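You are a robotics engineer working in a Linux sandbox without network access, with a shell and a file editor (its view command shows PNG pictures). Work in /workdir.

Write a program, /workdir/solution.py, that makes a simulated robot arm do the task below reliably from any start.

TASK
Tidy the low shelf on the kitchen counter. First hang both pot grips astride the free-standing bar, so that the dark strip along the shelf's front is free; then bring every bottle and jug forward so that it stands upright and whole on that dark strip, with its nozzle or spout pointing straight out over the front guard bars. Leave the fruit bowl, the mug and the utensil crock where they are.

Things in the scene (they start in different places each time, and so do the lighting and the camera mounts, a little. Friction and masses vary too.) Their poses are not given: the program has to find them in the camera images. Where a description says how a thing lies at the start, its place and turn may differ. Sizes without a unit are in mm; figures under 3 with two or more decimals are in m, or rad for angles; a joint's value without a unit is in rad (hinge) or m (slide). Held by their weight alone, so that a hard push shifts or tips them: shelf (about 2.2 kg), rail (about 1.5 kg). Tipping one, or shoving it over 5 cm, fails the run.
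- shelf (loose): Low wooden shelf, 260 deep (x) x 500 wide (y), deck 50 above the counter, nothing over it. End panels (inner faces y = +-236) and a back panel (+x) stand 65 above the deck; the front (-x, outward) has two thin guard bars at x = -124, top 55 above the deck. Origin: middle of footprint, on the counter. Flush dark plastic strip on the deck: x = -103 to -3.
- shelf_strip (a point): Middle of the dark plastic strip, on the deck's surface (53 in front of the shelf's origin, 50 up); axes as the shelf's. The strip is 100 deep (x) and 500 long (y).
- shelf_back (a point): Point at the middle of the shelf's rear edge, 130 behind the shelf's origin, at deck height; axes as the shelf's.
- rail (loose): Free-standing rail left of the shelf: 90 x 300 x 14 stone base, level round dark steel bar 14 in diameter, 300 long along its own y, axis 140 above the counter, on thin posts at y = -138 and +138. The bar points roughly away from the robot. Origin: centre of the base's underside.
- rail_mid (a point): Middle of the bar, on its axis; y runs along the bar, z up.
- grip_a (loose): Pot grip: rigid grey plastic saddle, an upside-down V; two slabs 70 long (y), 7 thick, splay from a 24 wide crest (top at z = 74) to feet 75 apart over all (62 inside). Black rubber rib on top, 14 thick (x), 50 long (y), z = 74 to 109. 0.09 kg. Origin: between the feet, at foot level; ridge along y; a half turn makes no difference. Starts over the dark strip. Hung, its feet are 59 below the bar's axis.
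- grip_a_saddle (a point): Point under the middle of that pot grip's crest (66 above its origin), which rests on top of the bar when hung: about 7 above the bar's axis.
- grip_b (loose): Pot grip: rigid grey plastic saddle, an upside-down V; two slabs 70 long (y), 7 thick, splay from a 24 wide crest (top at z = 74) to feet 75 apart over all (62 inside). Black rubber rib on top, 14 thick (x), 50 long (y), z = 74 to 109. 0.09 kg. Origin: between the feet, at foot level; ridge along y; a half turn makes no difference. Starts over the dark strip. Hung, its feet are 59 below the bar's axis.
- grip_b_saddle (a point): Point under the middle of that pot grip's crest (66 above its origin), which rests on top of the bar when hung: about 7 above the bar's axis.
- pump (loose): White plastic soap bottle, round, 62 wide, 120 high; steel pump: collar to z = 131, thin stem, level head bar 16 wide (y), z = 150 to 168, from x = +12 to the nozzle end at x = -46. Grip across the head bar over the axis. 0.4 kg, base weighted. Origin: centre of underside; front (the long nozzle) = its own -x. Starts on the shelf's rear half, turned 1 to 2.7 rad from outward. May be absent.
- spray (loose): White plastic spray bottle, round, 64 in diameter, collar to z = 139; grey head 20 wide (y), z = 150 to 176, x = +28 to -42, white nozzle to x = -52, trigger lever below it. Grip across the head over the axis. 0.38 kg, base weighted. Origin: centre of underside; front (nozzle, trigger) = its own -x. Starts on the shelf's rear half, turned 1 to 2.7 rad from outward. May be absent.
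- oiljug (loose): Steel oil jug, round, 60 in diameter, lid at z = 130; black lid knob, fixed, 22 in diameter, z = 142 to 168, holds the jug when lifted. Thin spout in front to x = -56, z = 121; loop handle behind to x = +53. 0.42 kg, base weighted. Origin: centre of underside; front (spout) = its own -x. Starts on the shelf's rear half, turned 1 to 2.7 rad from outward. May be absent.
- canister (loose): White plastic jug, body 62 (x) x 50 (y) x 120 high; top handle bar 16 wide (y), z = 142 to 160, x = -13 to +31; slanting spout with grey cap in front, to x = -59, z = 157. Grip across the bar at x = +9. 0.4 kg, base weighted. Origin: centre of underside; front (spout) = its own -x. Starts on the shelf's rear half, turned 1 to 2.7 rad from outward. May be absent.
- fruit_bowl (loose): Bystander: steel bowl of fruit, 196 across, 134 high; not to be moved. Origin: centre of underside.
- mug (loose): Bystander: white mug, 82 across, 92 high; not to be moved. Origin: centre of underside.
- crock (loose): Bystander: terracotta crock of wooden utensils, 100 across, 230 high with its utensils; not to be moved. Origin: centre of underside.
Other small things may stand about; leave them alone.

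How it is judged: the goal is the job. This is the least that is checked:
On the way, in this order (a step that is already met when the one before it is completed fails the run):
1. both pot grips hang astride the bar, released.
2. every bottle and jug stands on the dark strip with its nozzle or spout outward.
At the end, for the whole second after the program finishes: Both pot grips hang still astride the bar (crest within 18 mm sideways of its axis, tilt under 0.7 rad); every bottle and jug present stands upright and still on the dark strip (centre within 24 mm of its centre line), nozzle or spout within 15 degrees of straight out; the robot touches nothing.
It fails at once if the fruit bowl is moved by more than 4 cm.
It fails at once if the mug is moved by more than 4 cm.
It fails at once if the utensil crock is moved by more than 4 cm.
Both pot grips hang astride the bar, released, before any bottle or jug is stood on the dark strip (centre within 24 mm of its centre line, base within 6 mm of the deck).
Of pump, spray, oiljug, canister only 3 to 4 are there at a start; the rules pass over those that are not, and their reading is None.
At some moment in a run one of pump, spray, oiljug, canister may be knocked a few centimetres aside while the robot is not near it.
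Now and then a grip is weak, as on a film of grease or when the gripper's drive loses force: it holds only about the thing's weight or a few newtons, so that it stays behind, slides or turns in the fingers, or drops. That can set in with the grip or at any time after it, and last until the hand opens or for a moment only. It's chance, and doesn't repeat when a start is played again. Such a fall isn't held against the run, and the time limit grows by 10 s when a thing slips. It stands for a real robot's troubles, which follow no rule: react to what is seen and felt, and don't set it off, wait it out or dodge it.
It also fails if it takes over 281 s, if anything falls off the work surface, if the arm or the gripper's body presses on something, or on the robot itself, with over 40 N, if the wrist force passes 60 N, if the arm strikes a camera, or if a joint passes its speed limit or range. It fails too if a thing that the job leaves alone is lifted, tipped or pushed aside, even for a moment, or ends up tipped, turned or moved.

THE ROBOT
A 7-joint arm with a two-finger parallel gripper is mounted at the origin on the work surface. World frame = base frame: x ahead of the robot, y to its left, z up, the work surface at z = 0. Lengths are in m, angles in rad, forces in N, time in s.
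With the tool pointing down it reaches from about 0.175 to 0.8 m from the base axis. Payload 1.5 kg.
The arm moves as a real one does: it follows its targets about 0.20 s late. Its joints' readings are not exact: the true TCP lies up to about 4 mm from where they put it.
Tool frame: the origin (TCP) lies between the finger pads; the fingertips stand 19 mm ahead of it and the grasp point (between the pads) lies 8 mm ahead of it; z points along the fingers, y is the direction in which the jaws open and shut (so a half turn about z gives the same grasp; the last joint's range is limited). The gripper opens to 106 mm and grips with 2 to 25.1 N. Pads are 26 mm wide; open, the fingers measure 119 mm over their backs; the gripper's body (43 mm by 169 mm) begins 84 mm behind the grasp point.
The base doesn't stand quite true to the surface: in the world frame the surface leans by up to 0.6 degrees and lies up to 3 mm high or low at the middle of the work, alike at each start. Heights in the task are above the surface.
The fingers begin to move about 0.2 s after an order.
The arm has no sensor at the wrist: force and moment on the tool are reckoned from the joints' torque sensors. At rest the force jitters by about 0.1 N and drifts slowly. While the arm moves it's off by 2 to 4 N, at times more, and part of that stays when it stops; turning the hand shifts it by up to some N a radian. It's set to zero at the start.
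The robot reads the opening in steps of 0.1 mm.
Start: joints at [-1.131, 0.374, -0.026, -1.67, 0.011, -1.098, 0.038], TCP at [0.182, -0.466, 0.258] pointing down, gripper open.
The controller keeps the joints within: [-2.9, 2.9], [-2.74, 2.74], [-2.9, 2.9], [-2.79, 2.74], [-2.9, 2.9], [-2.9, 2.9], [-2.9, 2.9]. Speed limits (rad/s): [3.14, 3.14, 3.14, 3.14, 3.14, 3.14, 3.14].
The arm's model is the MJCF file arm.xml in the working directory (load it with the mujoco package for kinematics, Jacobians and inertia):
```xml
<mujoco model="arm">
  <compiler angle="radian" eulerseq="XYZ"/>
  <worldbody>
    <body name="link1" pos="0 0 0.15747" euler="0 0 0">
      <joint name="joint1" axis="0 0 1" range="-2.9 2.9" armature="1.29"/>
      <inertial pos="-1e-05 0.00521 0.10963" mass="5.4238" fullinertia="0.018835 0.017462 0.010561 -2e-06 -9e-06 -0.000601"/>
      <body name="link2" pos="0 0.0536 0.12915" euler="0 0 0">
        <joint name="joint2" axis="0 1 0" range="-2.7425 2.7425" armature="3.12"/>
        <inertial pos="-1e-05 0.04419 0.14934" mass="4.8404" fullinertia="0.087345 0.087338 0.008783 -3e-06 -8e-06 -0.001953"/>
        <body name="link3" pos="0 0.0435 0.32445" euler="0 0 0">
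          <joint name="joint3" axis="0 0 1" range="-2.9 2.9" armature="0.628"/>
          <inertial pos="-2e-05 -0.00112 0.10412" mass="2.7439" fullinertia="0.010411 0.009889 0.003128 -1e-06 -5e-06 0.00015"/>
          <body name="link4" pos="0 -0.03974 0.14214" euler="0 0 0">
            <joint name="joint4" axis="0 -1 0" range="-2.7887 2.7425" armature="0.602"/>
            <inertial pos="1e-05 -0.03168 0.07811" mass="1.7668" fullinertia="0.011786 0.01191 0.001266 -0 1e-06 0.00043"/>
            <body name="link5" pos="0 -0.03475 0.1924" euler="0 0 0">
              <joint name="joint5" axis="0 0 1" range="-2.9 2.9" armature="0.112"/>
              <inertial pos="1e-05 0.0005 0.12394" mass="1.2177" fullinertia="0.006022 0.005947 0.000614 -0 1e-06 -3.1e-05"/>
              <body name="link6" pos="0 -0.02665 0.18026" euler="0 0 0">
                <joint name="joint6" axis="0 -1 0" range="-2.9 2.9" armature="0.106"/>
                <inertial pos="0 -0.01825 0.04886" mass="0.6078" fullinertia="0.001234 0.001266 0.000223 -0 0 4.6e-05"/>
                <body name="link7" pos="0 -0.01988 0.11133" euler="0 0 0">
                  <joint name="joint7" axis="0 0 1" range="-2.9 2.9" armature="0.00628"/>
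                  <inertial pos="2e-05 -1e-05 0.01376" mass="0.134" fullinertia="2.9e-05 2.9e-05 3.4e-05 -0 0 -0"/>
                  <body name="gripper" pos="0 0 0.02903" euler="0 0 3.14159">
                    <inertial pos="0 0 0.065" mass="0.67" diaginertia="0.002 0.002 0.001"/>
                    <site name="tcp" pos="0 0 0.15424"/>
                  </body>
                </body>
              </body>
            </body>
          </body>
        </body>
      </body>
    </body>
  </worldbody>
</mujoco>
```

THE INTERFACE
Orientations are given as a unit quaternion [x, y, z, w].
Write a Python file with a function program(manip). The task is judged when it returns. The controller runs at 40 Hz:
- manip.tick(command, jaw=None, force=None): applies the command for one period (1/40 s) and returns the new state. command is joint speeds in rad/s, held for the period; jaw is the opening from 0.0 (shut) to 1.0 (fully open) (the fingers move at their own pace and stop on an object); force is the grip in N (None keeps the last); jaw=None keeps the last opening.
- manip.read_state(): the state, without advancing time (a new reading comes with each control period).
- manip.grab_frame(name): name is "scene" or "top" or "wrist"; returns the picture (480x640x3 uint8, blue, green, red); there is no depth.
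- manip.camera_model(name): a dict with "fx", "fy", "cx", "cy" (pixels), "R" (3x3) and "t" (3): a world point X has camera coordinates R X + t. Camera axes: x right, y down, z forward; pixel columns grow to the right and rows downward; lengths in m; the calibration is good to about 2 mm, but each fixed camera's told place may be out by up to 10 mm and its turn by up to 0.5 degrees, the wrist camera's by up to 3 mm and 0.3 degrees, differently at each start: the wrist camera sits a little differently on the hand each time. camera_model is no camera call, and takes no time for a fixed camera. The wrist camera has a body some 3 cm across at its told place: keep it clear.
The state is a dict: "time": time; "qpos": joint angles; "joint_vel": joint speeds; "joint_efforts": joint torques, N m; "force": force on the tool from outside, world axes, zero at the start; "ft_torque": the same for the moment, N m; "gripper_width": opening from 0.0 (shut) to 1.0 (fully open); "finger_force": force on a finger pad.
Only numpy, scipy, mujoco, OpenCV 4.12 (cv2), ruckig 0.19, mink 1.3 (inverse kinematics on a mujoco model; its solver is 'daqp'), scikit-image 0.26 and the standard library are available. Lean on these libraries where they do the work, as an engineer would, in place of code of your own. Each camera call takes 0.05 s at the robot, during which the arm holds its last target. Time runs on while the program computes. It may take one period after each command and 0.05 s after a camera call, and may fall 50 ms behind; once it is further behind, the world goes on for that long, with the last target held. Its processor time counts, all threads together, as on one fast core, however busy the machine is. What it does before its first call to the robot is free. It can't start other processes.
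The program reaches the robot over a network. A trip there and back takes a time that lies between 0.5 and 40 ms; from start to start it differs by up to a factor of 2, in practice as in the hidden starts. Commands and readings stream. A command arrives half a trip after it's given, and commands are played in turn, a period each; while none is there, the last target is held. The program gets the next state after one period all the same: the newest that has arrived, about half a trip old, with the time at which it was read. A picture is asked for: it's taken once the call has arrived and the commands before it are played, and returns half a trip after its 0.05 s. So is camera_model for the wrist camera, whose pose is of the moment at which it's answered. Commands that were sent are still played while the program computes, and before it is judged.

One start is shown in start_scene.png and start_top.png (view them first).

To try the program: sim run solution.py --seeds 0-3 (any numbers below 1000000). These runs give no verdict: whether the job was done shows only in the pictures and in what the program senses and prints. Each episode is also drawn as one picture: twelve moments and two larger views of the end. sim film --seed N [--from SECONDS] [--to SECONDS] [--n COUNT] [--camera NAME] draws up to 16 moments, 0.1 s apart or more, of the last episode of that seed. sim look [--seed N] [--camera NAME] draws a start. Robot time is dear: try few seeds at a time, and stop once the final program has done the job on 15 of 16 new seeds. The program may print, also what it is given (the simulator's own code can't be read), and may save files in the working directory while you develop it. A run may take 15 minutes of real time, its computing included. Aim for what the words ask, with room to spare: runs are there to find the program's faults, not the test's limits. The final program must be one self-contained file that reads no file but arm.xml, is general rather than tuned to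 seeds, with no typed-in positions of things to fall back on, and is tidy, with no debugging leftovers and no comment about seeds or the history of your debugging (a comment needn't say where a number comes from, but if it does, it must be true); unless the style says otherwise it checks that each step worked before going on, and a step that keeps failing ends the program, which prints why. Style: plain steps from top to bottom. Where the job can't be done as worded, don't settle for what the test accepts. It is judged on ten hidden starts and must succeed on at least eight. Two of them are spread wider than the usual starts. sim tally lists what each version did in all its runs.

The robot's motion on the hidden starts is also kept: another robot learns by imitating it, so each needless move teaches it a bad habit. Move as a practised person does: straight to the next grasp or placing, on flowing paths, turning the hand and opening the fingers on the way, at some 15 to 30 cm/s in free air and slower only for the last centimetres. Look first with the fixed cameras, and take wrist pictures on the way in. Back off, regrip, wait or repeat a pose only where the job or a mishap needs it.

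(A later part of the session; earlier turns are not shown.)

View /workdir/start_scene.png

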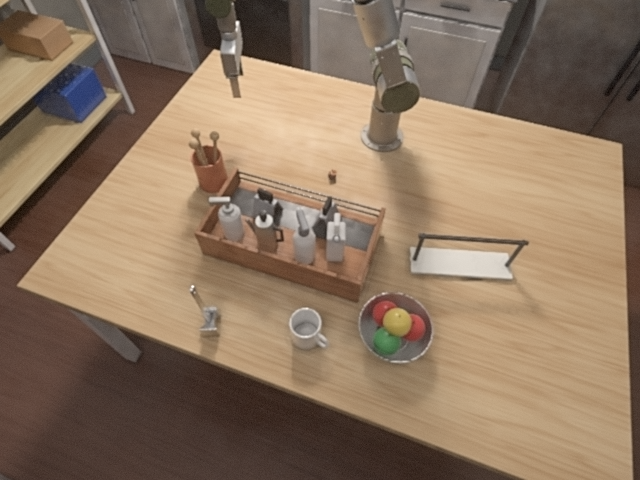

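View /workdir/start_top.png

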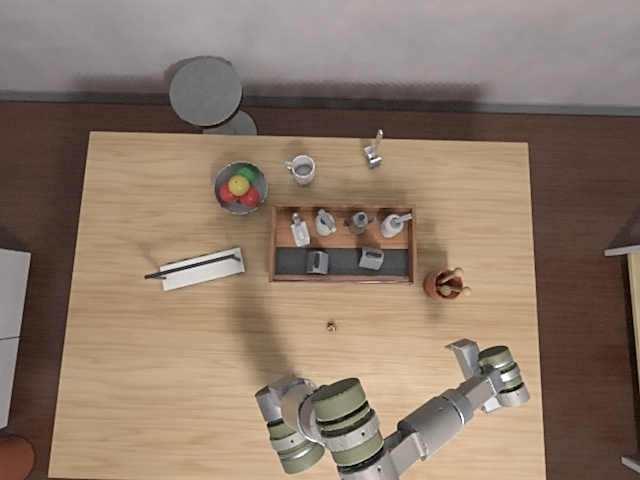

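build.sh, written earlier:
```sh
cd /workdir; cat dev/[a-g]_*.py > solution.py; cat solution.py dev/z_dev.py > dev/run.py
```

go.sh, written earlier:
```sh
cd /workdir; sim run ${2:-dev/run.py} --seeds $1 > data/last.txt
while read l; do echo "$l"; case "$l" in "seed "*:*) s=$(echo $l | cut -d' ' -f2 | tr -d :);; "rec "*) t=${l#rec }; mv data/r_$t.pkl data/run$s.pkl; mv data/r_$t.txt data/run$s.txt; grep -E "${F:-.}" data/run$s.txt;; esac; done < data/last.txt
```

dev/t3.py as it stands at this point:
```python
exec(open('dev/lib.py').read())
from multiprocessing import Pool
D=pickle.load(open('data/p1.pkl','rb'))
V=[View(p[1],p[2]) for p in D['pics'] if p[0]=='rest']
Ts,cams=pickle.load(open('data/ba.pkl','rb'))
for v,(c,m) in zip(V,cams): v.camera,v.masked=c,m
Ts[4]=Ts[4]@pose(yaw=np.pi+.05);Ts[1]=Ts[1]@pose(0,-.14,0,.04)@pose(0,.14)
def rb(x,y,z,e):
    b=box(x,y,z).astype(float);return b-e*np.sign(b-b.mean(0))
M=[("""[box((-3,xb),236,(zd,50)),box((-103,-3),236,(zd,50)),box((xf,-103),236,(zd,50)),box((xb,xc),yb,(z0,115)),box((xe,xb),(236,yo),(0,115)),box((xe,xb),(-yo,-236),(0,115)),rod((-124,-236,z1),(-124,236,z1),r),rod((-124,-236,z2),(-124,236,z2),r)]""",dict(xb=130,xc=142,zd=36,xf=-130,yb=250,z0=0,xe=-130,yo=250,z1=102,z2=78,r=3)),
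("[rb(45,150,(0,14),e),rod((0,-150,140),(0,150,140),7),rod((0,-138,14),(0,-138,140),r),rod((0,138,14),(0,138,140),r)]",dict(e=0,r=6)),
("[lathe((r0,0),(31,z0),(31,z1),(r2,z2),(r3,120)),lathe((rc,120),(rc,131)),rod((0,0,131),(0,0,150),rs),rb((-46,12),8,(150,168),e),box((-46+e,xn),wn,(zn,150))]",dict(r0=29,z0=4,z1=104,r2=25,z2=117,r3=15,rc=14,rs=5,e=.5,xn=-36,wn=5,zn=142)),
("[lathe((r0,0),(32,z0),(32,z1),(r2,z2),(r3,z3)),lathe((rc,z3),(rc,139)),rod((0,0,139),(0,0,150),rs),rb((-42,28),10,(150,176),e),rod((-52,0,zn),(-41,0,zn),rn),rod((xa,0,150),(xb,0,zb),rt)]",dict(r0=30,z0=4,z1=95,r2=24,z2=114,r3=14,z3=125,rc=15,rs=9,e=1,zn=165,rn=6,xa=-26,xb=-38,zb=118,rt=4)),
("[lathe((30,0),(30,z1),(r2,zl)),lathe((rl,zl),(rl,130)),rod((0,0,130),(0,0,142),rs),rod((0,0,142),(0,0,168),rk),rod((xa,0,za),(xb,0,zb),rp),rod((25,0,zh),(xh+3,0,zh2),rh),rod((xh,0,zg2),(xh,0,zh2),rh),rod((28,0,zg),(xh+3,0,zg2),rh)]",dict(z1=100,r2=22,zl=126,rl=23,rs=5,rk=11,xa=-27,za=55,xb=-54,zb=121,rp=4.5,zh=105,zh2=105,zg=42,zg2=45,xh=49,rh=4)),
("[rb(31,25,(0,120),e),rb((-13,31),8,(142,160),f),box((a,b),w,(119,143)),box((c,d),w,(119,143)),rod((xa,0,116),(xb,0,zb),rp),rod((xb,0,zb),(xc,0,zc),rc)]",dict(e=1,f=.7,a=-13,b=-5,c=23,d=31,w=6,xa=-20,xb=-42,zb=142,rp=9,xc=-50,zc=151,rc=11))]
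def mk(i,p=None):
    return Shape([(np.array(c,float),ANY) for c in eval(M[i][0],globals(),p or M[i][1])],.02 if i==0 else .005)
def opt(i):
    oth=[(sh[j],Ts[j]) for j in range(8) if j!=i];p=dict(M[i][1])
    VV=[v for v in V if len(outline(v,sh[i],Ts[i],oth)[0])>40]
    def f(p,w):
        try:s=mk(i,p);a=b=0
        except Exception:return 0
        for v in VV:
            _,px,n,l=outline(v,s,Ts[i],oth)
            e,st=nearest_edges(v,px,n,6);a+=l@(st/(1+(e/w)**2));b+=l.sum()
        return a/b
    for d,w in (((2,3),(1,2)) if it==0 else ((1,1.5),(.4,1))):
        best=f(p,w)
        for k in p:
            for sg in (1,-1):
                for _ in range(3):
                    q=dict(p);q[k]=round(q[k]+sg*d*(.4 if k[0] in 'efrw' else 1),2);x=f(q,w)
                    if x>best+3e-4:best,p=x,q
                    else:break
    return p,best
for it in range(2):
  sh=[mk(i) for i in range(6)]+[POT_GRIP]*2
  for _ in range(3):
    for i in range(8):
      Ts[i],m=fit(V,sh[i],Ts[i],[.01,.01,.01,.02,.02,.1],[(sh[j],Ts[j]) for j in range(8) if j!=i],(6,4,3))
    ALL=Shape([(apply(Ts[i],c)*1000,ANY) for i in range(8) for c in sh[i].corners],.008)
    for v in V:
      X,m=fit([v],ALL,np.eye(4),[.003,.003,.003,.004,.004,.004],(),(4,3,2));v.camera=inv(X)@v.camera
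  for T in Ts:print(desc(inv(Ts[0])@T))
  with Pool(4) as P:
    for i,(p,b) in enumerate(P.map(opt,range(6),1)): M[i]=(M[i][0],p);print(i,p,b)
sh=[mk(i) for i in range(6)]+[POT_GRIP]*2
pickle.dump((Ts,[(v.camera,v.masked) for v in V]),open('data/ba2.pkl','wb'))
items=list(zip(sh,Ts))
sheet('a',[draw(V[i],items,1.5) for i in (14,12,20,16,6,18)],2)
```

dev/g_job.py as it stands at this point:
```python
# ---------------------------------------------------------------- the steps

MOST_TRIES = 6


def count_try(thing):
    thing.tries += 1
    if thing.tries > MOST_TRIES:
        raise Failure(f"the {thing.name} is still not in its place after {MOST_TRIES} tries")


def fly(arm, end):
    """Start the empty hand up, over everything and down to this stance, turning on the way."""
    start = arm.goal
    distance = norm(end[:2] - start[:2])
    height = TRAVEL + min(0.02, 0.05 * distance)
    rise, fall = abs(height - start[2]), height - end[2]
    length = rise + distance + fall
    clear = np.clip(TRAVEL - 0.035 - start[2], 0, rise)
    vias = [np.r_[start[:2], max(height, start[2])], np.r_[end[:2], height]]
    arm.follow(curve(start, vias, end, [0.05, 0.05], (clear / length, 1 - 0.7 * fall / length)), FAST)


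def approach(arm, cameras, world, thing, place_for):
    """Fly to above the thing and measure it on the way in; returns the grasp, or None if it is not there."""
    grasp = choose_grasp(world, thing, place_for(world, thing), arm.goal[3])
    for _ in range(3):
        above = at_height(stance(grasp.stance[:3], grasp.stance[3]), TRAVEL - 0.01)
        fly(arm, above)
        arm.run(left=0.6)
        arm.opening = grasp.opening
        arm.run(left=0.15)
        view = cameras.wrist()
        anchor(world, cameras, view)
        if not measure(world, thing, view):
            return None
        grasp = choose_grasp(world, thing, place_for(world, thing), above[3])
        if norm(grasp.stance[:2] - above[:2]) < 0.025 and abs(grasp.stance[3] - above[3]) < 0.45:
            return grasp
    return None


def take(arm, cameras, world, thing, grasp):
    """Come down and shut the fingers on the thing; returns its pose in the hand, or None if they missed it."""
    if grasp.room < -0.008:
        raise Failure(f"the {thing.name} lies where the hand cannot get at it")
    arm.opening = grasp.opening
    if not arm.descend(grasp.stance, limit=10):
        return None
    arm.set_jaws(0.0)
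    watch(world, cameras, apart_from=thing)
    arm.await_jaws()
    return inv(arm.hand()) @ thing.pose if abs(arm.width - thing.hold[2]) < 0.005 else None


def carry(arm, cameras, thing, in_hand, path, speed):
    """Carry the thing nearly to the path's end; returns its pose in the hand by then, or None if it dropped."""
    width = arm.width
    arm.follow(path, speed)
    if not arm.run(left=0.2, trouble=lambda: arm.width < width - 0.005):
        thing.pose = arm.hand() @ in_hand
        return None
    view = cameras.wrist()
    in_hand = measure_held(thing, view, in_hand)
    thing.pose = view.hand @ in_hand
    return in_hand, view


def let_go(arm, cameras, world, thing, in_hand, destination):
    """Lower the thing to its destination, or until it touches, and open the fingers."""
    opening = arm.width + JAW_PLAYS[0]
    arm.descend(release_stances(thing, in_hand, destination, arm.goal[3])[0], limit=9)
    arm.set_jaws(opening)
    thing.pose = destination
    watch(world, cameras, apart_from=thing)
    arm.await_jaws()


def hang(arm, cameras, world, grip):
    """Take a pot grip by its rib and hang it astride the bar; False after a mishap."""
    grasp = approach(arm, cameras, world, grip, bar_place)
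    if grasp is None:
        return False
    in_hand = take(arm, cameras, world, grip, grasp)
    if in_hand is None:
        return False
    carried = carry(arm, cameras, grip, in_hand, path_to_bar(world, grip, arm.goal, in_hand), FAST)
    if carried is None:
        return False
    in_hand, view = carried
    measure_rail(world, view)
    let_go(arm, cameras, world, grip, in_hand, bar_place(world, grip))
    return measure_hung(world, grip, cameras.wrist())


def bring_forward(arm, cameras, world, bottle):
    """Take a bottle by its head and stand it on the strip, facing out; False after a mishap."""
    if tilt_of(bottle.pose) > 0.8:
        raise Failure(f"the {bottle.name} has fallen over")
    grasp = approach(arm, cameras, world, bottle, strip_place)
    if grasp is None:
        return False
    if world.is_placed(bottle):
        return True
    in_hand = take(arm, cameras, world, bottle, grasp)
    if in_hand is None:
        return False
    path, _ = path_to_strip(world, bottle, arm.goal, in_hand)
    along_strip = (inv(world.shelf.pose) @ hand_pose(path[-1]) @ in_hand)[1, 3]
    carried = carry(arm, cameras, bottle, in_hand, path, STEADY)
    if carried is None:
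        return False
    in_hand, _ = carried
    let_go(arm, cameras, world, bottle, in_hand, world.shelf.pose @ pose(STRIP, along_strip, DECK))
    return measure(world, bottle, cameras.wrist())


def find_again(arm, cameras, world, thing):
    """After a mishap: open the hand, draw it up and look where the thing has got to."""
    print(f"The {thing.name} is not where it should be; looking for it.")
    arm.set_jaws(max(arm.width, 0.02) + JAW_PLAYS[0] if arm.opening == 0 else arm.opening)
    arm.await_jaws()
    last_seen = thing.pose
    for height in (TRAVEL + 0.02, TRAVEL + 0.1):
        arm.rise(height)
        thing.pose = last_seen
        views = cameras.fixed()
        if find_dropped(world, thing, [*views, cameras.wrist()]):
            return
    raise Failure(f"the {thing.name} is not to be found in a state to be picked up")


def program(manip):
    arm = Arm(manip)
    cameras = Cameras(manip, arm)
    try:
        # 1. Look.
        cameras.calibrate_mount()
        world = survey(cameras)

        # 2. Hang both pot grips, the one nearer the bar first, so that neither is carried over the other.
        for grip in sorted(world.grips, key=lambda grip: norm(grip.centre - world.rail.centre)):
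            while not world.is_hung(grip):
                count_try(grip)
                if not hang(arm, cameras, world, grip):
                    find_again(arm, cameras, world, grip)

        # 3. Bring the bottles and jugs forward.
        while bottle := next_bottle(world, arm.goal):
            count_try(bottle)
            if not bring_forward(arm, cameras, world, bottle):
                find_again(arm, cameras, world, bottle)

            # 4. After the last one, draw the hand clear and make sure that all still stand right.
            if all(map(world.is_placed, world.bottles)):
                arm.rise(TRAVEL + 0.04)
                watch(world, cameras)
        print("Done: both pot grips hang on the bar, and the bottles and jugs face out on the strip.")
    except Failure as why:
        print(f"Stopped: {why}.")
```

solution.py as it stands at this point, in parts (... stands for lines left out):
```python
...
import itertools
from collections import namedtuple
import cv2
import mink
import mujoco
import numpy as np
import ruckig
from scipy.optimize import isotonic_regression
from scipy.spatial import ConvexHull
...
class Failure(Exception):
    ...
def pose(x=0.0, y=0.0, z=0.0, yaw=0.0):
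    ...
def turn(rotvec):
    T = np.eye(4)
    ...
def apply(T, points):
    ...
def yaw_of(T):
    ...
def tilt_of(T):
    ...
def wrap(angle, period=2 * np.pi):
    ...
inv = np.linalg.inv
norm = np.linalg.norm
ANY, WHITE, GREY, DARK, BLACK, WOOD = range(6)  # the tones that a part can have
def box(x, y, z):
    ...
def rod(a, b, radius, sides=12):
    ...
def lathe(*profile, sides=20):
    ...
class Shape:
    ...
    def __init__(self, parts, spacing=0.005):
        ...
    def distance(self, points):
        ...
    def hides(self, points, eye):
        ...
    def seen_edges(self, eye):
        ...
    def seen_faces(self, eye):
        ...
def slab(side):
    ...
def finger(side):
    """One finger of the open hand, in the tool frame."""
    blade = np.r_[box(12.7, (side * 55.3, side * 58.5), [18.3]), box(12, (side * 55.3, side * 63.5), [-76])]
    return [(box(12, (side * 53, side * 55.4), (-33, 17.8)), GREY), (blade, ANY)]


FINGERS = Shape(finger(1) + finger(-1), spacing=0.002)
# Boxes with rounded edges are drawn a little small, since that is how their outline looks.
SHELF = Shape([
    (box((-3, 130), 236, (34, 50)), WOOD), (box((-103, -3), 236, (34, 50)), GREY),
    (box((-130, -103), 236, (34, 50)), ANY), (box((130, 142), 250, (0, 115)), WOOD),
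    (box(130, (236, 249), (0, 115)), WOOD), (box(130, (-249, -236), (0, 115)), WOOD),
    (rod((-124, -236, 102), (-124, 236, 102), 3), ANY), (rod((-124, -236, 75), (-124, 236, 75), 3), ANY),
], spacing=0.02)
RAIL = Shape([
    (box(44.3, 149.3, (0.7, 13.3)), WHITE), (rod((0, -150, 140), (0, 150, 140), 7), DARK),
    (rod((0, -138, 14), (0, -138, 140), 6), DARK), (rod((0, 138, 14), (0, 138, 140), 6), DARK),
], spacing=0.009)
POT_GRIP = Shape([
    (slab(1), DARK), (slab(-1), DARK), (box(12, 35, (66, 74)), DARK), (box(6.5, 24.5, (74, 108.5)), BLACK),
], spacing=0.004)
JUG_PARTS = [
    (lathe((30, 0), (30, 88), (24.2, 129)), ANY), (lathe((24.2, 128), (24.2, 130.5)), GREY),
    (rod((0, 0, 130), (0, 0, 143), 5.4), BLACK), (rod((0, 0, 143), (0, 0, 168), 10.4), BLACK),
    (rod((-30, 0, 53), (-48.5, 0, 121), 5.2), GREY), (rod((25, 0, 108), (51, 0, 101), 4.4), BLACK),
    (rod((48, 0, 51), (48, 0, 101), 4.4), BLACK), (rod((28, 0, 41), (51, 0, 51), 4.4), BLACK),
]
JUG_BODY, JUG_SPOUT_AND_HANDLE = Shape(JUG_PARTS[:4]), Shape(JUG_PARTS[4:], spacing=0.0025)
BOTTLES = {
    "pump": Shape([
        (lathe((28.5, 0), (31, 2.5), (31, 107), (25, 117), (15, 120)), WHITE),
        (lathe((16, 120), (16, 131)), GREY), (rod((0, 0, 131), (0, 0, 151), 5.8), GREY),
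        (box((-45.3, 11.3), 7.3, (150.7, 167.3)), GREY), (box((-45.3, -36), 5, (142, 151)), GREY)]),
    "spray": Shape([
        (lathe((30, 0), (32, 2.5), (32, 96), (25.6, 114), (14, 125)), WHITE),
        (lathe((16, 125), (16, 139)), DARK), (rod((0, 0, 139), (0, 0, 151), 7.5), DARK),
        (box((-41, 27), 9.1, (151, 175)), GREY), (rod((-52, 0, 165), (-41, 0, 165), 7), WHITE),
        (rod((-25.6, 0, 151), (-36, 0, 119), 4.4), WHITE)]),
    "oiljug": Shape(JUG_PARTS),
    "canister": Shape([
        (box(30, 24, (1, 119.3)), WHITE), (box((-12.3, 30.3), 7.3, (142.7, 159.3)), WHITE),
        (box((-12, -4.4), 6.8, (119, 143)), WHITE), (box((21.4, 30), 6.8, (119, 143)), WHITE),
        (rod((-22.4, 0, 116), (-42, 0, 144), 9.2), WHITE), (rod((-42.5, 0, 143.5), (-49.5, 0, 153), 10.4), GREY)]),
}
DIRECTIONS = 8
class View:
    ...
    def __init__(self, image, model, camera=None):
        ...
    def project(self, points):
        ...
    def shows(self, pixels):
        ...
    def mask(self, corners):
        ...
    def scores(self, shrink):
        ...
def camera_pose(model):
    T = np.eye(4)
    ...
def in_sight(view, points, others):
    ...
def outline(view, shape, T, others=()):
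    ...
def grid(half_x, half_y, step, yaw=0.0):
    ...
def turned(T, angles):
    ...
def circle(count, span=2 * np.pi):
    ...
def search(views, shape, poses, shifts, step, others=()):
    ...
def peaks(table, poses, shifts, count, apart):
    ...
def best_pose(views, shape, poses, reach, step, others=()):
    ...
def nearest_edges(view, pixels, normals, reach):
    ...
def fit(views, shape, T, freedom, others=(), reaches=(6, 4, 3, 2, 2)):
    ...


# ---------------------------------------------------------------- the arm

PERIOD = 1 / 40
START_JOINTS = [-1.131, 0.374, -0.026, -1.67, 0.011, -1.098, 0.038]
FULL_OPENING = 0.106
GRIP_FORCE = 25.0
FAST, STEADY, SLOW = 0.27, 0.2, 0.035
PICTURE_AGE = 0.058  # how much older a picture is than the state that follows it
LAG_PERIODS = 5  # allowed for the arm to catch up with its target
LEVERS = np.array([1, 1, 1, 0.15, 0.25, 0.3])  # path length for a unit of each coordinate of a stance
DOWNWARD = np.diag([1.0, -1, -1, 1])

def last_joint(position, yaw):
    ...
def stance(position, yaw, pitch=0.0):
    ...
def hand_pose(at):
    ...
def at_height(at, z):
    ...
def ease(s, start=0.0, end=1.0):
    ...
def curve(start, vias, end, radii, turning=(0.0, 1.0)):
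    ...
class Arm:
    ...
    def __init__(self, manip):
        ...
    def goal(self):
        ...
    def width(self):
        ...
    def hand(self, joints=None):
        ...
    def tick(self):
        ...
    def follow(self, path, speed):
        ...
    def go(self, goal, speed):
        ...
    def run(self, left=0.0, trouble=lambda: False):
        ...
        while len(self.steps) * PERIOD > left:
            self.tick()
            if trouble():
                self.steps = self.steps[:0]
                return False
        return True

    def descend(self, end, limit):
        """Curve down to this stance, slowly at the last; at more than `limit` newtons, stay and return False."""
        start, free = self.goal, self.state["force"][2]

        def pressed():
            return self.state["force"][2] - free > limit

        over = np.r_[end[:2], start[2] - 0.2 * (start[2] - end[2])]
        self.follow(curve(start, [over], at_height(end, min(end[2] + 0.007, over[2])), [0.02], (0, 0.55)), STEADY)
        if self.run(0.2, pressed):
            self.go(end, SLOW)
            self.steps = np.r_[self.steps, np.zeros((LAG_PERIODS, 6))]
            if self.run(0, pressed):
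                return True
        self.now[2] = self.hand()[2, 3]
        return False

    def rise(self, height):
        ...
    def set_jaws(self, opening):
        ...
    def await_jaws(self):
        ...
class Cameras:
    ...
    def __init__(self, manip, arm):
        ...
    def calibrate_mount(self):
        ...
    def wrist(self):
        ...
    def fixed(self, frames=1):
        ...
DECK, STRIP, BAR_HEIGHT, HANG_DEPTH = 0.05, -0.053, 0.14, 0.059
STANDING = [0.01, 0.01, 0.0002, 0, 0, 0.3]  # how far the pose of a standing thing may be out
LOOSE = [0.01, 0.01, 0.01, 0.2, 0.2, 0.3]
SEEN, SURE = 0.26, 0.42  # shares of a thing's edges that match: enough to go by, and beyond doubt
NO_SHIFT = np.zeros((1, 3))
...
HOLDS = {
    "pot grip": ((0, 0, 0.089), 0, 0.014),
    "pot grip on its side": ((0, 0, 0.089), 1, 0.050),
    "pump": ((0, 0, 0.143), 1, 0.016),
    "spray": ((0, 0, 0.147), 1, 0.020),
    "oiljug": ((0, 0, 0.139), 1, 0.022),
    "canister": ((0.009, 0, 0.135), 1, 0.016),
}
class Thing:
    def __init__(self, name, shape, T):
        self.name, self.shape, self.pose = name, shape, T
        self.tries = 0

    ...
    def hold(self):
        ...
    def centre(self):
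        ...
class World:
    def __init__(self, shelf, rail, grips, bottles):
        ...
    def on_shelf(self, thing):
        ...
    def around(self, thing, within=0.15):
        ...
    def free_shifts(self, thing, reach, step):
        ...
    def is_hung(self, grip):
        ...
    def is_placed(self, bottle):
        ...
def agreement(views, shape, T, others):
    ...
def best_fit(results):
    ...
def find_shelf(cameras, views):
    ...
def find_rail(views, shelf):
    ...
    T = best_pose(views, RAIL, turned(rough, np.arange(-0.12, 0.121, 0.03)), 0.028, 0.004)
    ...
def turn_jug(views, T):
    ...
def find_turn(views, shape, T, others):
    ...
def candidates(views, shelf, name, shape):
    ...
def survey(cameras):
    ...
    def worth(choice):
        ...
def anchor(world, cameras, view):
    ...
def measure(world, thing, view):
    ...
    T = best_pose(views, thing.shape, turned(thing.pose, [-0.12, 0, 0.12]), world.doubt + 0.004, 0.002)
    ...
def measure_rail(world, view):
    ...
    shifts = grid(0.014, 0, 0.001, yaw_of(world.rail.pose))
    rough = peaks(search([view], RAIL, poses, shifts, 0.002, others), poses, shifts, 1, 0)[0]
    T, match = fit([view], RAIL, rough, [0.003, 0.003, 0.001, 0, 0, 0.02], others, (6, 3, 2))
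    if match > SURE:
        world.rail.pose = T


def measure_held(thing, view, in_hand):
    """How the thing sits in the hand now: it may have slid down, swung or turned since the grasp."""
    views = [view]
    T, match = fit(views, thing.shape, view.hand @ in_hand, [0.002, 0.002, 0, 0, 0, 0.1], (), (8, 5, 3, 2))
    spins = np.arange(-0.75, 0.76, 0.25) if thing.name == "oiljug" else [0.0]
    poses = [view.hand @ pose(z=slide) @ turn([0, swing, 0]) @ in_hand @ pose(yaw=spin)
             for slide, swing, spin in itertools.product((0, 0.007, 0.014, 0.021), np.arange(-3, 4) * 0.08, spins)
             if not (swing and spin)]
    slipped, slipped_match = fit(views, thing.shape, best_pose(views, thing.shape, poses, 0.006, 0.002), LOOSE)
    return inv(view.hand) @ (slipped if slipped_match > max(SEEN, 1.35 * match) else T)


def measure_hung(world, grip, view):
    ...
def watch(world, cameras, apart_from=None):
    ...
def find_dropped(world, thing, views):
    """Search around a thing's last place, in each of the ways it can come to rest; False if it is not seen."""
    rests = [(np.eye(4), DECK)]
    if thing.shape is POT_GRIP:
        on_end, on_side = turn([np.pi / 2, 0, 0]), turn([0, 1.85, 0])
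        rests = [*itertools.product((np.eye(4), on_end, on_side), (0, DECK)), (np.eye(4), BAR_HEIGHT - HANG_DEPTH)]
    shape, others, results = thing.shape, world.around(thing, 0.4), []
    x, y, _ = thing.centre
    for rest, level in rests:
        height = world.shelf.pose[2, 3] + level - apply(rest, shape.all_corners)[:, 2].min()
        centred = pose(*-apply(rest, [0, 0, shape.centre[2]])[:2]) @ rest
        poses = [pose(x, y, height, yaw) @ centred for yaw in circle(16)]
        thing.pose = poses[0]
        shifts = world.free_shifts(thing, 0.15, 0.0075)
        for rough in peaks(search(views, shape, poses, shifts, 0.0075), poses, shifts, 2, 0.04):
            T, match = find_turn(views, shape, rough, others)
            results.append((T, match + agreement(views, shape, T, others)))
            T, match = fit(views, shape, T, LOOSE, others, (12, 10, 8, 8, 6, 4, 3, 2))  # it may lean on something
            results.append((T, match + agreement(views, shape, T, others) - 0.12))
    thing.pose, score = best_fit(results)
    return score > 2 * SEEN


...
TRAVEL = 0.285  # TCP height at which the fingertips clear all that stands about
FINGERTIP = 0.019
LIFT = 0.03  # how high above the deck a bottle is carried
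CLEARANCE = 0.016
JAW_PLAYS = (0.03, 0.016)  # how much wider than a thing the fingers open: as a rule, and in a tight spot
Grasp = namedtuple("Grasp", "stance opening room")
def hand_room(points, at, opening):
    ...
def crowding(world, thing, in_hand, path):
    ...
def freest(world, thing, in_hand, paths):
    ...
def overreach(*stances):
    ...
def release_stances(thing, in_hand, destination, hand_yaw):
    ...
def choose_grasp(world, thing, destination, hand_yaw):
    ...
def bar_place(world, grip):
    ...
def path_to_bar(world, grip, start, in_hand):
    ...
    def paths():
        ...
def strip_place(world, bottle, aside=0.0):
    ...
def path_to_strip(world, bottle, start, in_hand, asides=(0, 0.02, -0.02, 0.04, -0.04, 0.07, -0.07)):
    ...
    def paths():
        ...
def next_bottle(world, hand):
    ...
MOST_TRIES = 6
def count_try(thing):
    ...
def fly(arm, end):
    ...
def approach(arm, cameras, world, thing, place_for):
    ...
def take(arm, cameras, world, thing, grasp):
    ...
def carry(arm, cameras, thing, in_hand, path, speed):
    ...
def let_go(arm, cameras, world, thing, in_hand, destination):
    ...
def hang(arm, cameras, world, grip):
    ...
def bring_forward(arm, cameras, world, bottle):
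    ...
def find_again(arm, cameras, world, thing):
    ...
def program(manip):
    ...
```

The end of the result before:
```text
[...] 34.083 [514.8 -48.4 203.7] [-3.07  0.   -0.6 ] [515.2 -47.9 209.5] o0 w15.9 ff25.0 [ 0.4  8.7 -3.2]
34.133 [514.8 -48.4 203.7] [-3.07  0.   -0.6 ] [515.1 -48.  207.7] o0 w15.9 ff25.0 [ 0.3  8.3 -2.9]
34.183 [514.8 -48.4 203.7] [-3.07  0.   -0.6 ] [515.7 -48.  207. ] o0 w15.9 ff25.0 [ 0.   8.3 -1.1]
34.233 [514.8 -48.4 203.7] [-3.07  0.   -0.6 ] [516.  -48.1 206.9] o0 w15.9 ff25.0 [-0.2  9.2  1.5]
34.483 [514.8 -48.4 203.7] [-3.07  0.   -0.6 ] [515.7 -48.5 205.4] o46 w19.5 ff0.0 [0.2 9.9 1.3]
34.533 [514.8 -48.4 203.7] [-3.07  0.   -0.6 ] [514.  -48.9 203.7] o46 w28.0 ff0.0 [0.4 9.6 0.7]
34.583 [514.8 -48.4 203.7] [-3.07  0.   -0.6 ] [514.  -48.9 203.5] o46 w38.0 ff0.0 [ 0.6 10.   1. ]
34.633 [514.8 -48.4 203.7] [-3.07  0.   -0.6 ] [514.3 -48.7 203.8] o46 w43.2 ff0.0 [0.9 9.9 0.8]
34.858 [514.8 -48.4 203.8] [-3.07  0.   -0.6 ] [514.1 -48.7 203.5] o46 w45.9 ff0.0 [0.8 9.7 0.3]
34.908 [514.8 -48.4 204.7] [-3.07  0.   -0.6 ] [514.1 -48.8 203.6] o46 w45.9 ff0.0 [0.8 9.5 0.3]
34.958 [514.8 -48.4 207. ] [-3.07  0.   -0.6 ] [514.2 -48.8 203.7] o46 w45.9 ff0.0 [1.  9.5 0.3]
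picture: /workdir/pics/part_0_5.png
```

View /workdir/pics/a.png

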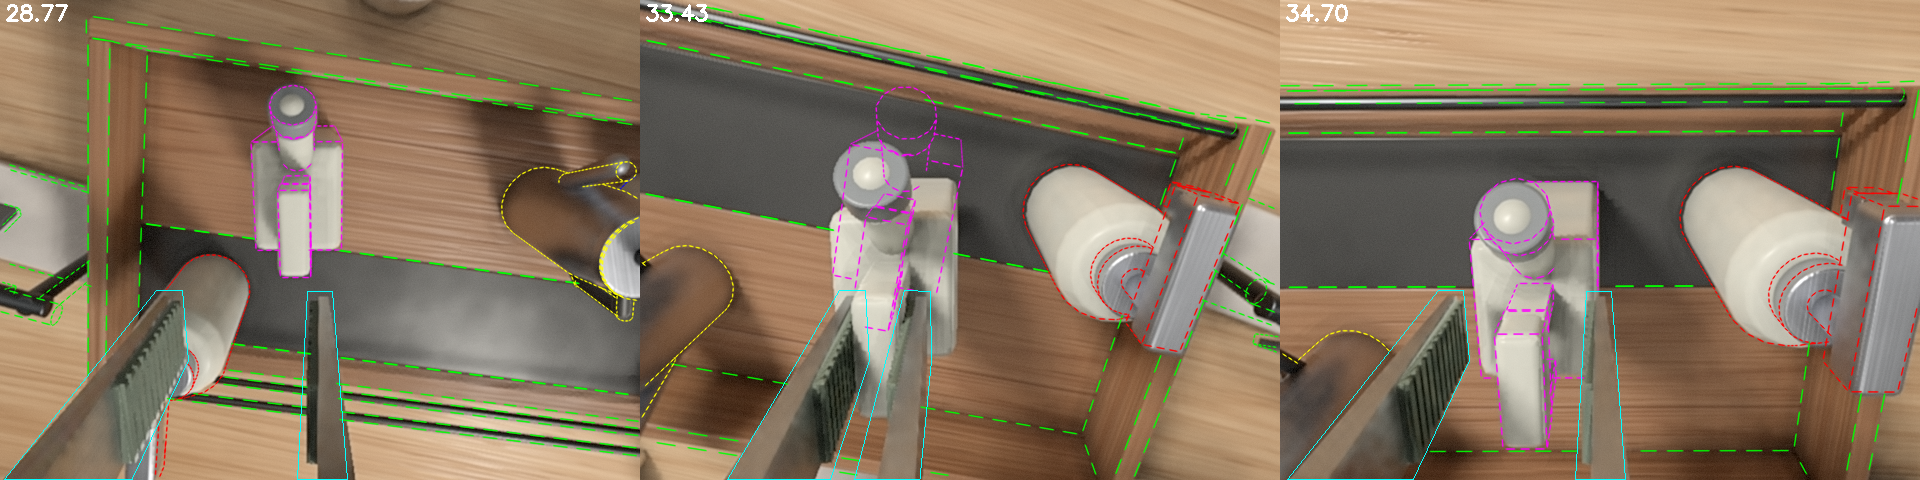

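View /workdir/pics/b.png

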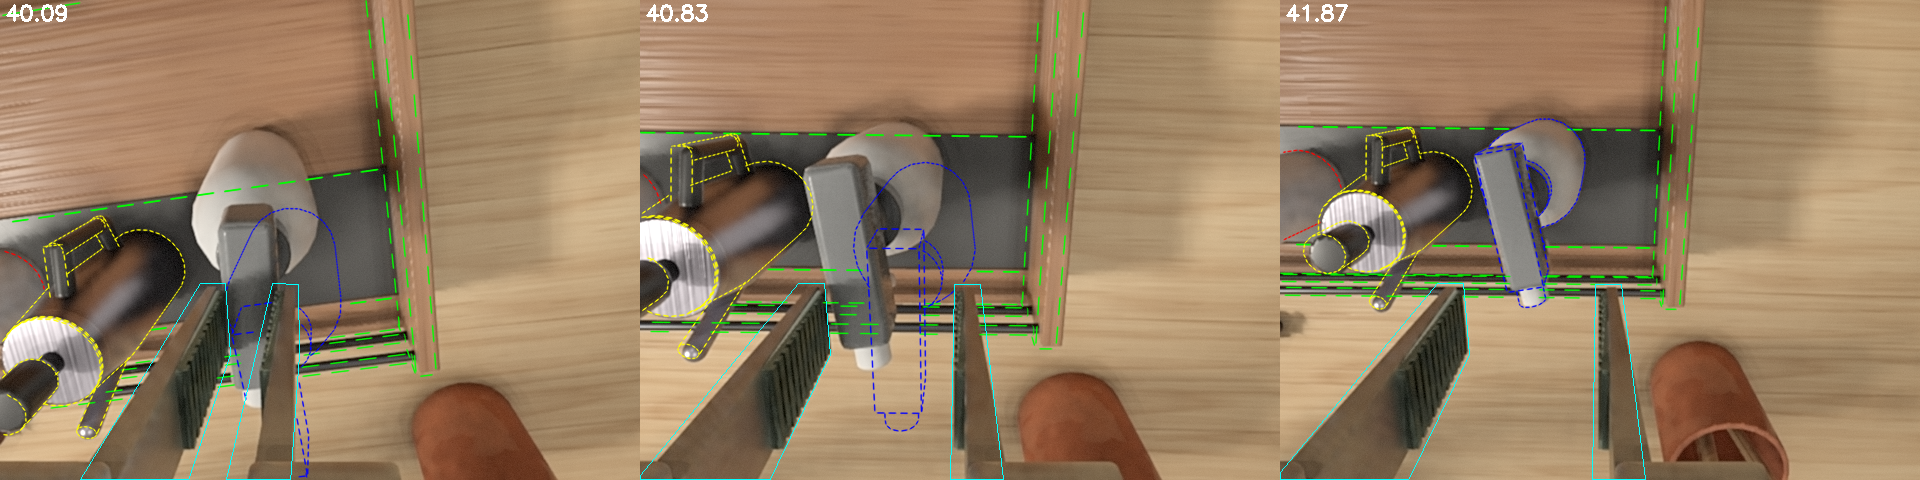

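```bash
cd /workdir; cat > dev/t9.py <<'E'
src=open('dev/t3.py').read()
src=src.replace("data/ba.pkl","data/ba2.pkl").replace("Ts[4]=Ts[4]@pose(yaw=np.pi+.05);Ts[1]=Ts[1]@pose(0,-.14,0,.04)@pose(0,.14)","")
src=src.replace("""def rb(x,y,z,e):
    b=box(x,y,z).astype(float);return b-e*np.sign(b-b.mean(0))""","""def rb(x,y,z,e):
    b=box(x,y,z).astype(float);return b-e*np.sign(b-b.mean(0))
def bv(x,y,z,e):
    b=box(x,y,z).astype(float);return np.vstack([b-e*np.sign(b-b.mean(0))*k for k in 1-np.eye(3)])""")
src=src.replace("rb(31,25,(0,120),e),rb((-13,31),8,(142,160),f)","bv(31,25,(0,120),e),bv((-13,31),8,(142,160),f)").replace("e=1,f=.7,a=-13,b=-5,c=23,d=31,w=6,xa=-20,xb=-42,zb=142,rp=9,xc=-50,zc=151,rc=11","e=3,f=1.5,a=-12,b=-4.4,c=21.4,d=30,w=6.8,xa=-22.4,xb=-43,zb=143,rp=9.2,xc=-50,zc=151,rc=10.4")
src=src.replace("rb((-42,28)","bv((-42,28)").replace("rs=9,e=1,","rs=7.5,e=2,").replace("range(6),1)","[2,3,5],1)").replace("for i,(p,b) in enumerate(","for i,(p,b) in zip([2,3,5],").replace("open('data/ba2.pkl','wb')","open('data/ba3.pkl','wb')")
exec(src)
E
python dev/t9.py | tail -11
```

```text
[0.0 0.0 0.0 yaw 0.0 tilt -0.00 0.00]
[-105.7 521.5 1.4 yaw 16.4 tilt 0.72 0.15]
[71.0 47.4 49.5 yaw -38.8 tilt 0.23 0.13]
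[59.0 172.0 50.0 yaw -66.9 tilt 0.18 -0.07]
[71.2 -164.8 52.4 yaw 98.5 tilt 0.11 0.71]
[73.5 -47.6 50.5 yaw 85.4 tilt 0.14 0.34]
[-59.1 41.7 50.0 yaw 45.4 tilt -0.02 -0.05]
[-38.8 -124.6 50.2 yaw 60.4 tilt 0.34 -0.17]
2 {'r0': 28.2, 'z0': 2.4, 'z1': 107, 'r2': 25.4, 'z2': 117, 'r3': 15, 'rc': 15.6, 'rs': 5.8, 'e': 0.74, 'xn': -36, 'wn': 4.84, 'zn': 143} 0.5499945325689974
3 {'r0': 30.64, 'z0': 2, 'z1': 96, 'r2': 26.0, 'z2': 114, 'r3': 14.8, 'z3': 126, 'rc': 15.8, 'rs': 6.3, 'e': 3.36, 'zn': 165.6, 'rn': 7.04, 'xa': -26, 'xb': -36, 'zb': 119.4, 'rt': 4.4} 0.6546802277751107
5 {'e': 4.2, 'f': 2.06, 'a': -12, 'b': -4.0, 'c': 21.8, 'd': 31, 'w': 6.4, 'xa': -23.4, 'xb': -43, 'zb': 146, 'rp': 9.28, 'xc': -50.6, 'zc': 156, 'rc': 11.2} 0.5411256494809659
```

```bash
cd /workdir; python - <<'E'
exec(open('dev/ed.py').read())
ed('b_shapes','''def rod(''','''def bevelled(corners, cut):
    return np.vstack([corners - cut * np.sign(corners - corners.mean(0)) * axes for axes in 1 - np.eye(3)])


def rod(''','(box((-41, 27), 9.1, (151, 175)), GREY)','(bevelled(box((-42, 28), 10, (150, 176)), 3.2), GREY)',
'''        (box(30, 24, (1, 119.3)), WHITE), (box((-12.3, 30.3), 7.3, (142.7, 159.3)), WHITE),
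        (box((-12, -4.4), 6.8, (119, 143)), WHITE), (box((21.4, 30), 6.8, (119, 143)), WHITE),
        (rod((-22.4, 0, 116), (-42, 0, 144), 9.2), WHITE), (rod((-42.5, 0, 143.5), (-49.5, 0, 153), 10.4), GREY)]),''',
'''        (bevelled(box(31, 25, (0, 120)), 4), WHITE), (bevelled(box((-13, 31), 8, (142, 160)), 2), WHITE),
        (box((-12, -4), 6.4, (119, 143)), WHITE), (box((22, 30.5), 6.4, (119, 143)), WHITE),
        (rod((-23, 0, 116), (-43, 0, 146), 9.2), WHITE), (rod((-43, 0, 145.5), (-50.3, 0, 156), 11.2), GREY)]),''',
'# Boxes with rounded edges are drawn a little small, since that is how their outline looks.','# Boxes with rounded edges are bevelled or drawn a little small, since that is how their outline looks.')
ed('d_arm','def descend(self, end, limit):','def descend(self, end, speed=STEADY):','at more than `limit` newtons, stay and return False','on meeting something, stay there and return False','free > limit','free > TOUCH_FORCE','(0, 0.55)), STEADY)','(0, 0.55)), speed)','GRIP_FORCE = 25.0','GRIP_FORCE, TOUCH_FORCE = 25.0, 9.0')
ed('e_world','1, 0.022)','1, 0.0215)','''        self.tries = 0
''','''        self.in_hand = None  # its pose in the tool frame, since it was last gripped
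        self.tries = 0
''','''def measure_held(thing, view, in_hand):
    """How the thing sits in the hand now: it may have slid down, swung or turned since the grasp."""
    views = [view]
''','''def measure_held(thing, view):
    """Measure how the thing sits in the hand, for it may have slid, swung or turned; False if that is unclear."""
    views, in_hand = [view], thing.in_hand
''','''    return inv(view.hand) @ (slipped if slipped_match > max(SEEN, 1.35 * match) else T)
''','''    thing.pose = slipped if slipped_match > max(SEEN, 1.4 * match) else T
    thing.in_hand = inv(view.hand) @ thing.pose
    return max(match, slipped_match) > SURE
''','''        rests = [*itertools.product((np.eye(4), on_end, on_side), (0, DECK)), (np.eye(4), BAR_HEIGHT - HANG_DEPTH)]
''','''        rests += [(np.eye(4), 0), (np.eye(4), BAR_HEIGHT - HANG_DEPTH), *itertools.product((on_end, on_side), (0, DECK))]
''','''others) - 0.12))
''','''others) - 0.12))
        if best_fit(results)[1] > 2.2 * SURE:
            break
''')
s=open('dev/g_job.py').read()
a=s.index('def take(');b=s.index('def find_again')
s=s[:a]+'''def take(arm, cameras, world, thing, grasp):
    """Come down and shut the fingers on the thing; False if they missed it."""
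    if grasp.room < -0.008:
        raise Failure(f"the {thing.name} lies where the hand cannot get at it")
    arm.opening = grasp.opening
    if not arm.descend(grasp.stance):
        return False
    arm.set_jaws(0.0)
    watch(world, cameras, apart_from=thing)
    arm.await_jaws()
    thing.in_hand = inv(arm.hand()) @ thing.pose
    return abs(arm.width - thing.hold[2]) < 0.005


def carry(arm, thing, path, speed):
    """Carry the thing nearly to the path's end; False if the fingers close further, for then it is slipping out."""
    width = min(arm.width, thing.hold[2])
    arm.follow(path, speed)
    kept = arm.run(left=0.2, trouble=lambda: arm.width < width - 0.0013)
    thing.pose = arm.hand() @ thing.in_hand
    return kept


def let_go(arm, cameras, world, thing, destination, sure):
    """Lower the thing to its destination, by feel if it is not sure how it is held, and open the fingers."""
    opening = arm.width + JAW_PLAYS[0]
    arm.descend(release_stances(thing, thing.in_hand, destination, arm.goal[3])[0], STEADY if sure else SLOW)
    arm.set_jaws(opening)
    thing.pose = destination
    watch(world, cameras, apart_from=thing)
    arm.await_jaws()


def hang(arm, cameras, world, grip):
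    """Take a pot grip by its rib and hang it astride the bar; False after a mishap."""
    grasp = approach(arm, cameras, world, grip, bar_place)
    if not grasp or not take(arm, cameras, world, grip, grasp):
        return False
    if not carry(arm, grip, path_to_bar(world, grip, arm.goal, grip.in_hand), FAST):
        return False
    view = cameras.wrist()
    sure = measure_held(grip, view)
    measure_rail(world, view)
    let_go(arm, cameras, world, grip, bar_place(world, grip), sure)
    return measure_hung(world, grip, cameras.wrist())


def bring_forward(arm, cameras, world, bottle):
    """Take a bottle by its head and stand it on the strip, facing out; False after a mishap."""
    grasp = approach(arm, cameras, world, bottle, strip_place)
    if grasp and world.is_placed(bottle):
        return True
    if not grasp or not take(arm, cameras, world, bottle, grasp):
        return False
    path, _ = path_to_strip(world, bottle, arm.goal, bottle.in_hand)
    along_strip = (inv(world.shelf.pose) @ hand_pose(path[-1]) @ bottle.in_hand)[1, 3]
    if not carry(arm, bottle, path, STEADY):
        return False
    sure = measure_held(bottle, cameras.wrist())
    let_go(arm, cameras, world, bottle, world.shelf.pose @ pose(STRIP, along_strip, DECK), sure)
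    return measure(world, bottle, cameras.wrist())


'''+s[b:]
open('dev/g_job.py','w').write(s)
E
cat > dev/inject.py <<'E'
_carry=carry;RNG=np.random.default_rng(int.from_bytes(os.urandom(4),'big'))
def carry(arm,thing,path,speed):
    g=thing.shape is POT_GRIP
    if thing.tries==1 and (g or RNG.random()<.5):
        arm.follow(path,speed);T=len(arm.steps)*PERIOD;left=RNG.uniform(.2,T-(.8 if g else .4));arm.run(left)
        say('INJECT',thing.name,desc(inv(CTX['w'].shelf.pose)@arm.hand()@thing.in_hand))
        w=arm.width;arm.opening=w+.01;arm.steps=np.r_[arm.steps,np.zeros((20,6))];arm.run(0,lambda:arm.width>w+.004)
        thing.pose=arm.hand()@thing.in_hand;arm.opening=0;return False
    return _carry(arm,thing,path,speed)
E
echo "sed '/#INJECT/r dev/inject.py' dev/run.py > dev/drop.py" >> dev/build.sh
sh dev/build.sh; F='INJ|FOUND|MISS|TOUCH|PATH|WATCH|END|False|hung|take|measure pot' sh dev/go.sh 6,7,9,10 dev/drop.py
```

```text
seed 6: stopped at 16.92 s: the force at the wrist passed 60 N (16.92 s, 6.39 s of it while the program computed)
peaks (forces smoothed over 0.04 s; joint_speed as a share of its limit): {'wrist_N': 64.28, 'joint_speed': 0.31}
printed:
The pot grip is not where it should be; looking for it.
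The pot grip is not where it should be; looking for it.
seed 7: ran (15.26 s, 5.91 s of it while the program computed)
peaks (forces smoothed over 0.04 s; joint_speed as a share of its limit): {'wrist_N': 1.65, 'joint_speed': 0.3}
printed:
The pot grip is not where it should be; looking for it.
Stopped: the pot grip lies where the hand cannot get at it.
rec cdfbdc
5.17 measure pot grip True [-1.0 1.0 0.0 y0.5 t0.0] 15ms [0.57]
6.88   take w13.9 ff25 room 43 open 44 [0.33 0.   0.  ] q7 -0.45
8.08 INJECT pot grip [-65.9 164.9 173.2 y-64.9 t0.2]
12.88 FOUND True [-121.3 285.4 36.7 y84.9 t106.0] 5741ms  0.54 0.68
13.91 measure pot grip True [0.7 -0.1 0.1 y0.0 t0.1] 5ms [0.74]
13.91 END pump[61.3 -176.3 50.0 y118.1 t0.0] spray[58.5 -61.3 50.0 y131.1 t0.0] canister[45.6 168.5 50.0 y-28.3 t0.0]
seed 9: ran (31.66 s, 12.44 s of it while the program computed)
peaks (forces smoothed over 0.04 s; joint_speed as a share of its limit): {'wrist_N': 1.7, 'joint_speed': 0.41}
printed:
The pot grip is not where it should be; looking for it.
The pot grip is not where it should be; looking for it.
The pot grip is not where it should be; looking for it.
Stopped: the pot grip lies where the hand cannot get at it.
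rec ab4fb7
5.48 measure pot grip True [0.5 1.4 -0.0 y0.2 t0.0] 16ms [0.56]
7.22   take w13.9 ff25 room 22 open 44 [-2.18  0.   -0.  ] q7 2.32
9.07 INJECT pot grip [-3.8 378.3 174.0 y2.4 t0.1]
14.67 FOUND True [10.4 483.9 85.8 y-170.4 t8.1] 6417ms  0.36 0.48
17.31 measure pot grip True [-0.1 0.6 -0.0 y-2.1 t0.0] 20ms [0.46]
19.03   take w13.9 ff25 room 11 open 44 [-1.35  0.   -0.  ] q7 1.02
20.26 INJECT pot grip [-72.9 15.8 175.1 y8.7 t0.1]
24.32 FOUND True [-67.6 66.5 36.7 y-93.1 t106.0] 5102ms  0.20 0.47
25.46 measure pot grip False [0.0 0.0 0.0 y0.0 t0.0] 7ms [0.18]
29.23 FOUND True [-15.9 214.8 43.1 y-82.9 t101.3] 5398ms  0.37 0.63
30.31 measure pot grip True [3.0 -13.1 -16.6 y0.2 t1.1] 5ms [0.33]
30.36 END pump[59.2 177.8 50.0 y58.6 t0.0] spray[57.2 -52.8 50.0 y-57.2 t0.0] oiljug[66.6 -167.2 50.0 y131.1 t0.0] canister[45.3 62.5 50.0 y-35.6 t0.0]
seed 10: ran (17.11 s, 7.25 s of it while the program computed)
peaks (forces smoothed over 0.04 s; joint_speed as a share of its limit): {'wrist_N': 1.77, 'joint_speed': 0.41}
printed:
The pot grip is not where it should be; looking for it.
Stopped: the pot grip lies where the hand cannot get at it.
rec 471f7c
5.79 measure pot grip True [1.9 -1.2 -0.0 y0.6 t0.0] 19ms [0.49]
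7.51   take w13.9 ff25 room 24 open 44 [-0.32  0.   -0.  ] q7 0.44
8.53 INJECT pot grip [-72.3 178.2 169.9 y71.0 t0.3]
14.36 FOUND True [-66.9 223.9 31.4 y-90.2 t99.0] 6510ms  0.27 0.67
15.71 measure pot grip True [-1.1 -2.1 6.9 y-1.3 t8.3] 12ms [0.33]
15.81 END pump[56.9 167.4 50.0 y15.3 t0.0] spray[63.3 -40.3 50.0 y71.5 t0.0] oiljug[70.2 -163.9 50.0 y148.0 t0.0] canister[-18.5 16.8 50.0 y-169.7 t0.0]
seed 6 drawn, picture: /workdir/pics/film_27_6.png
seed 7 drawn, picture: /workdir/pics/film_27_7.png
seed 9 drawn, picture: /workdir/pics/film_27_9.png
seed 10 drawn, picture: /workdir/pics/film_27_10.png
4 run
```

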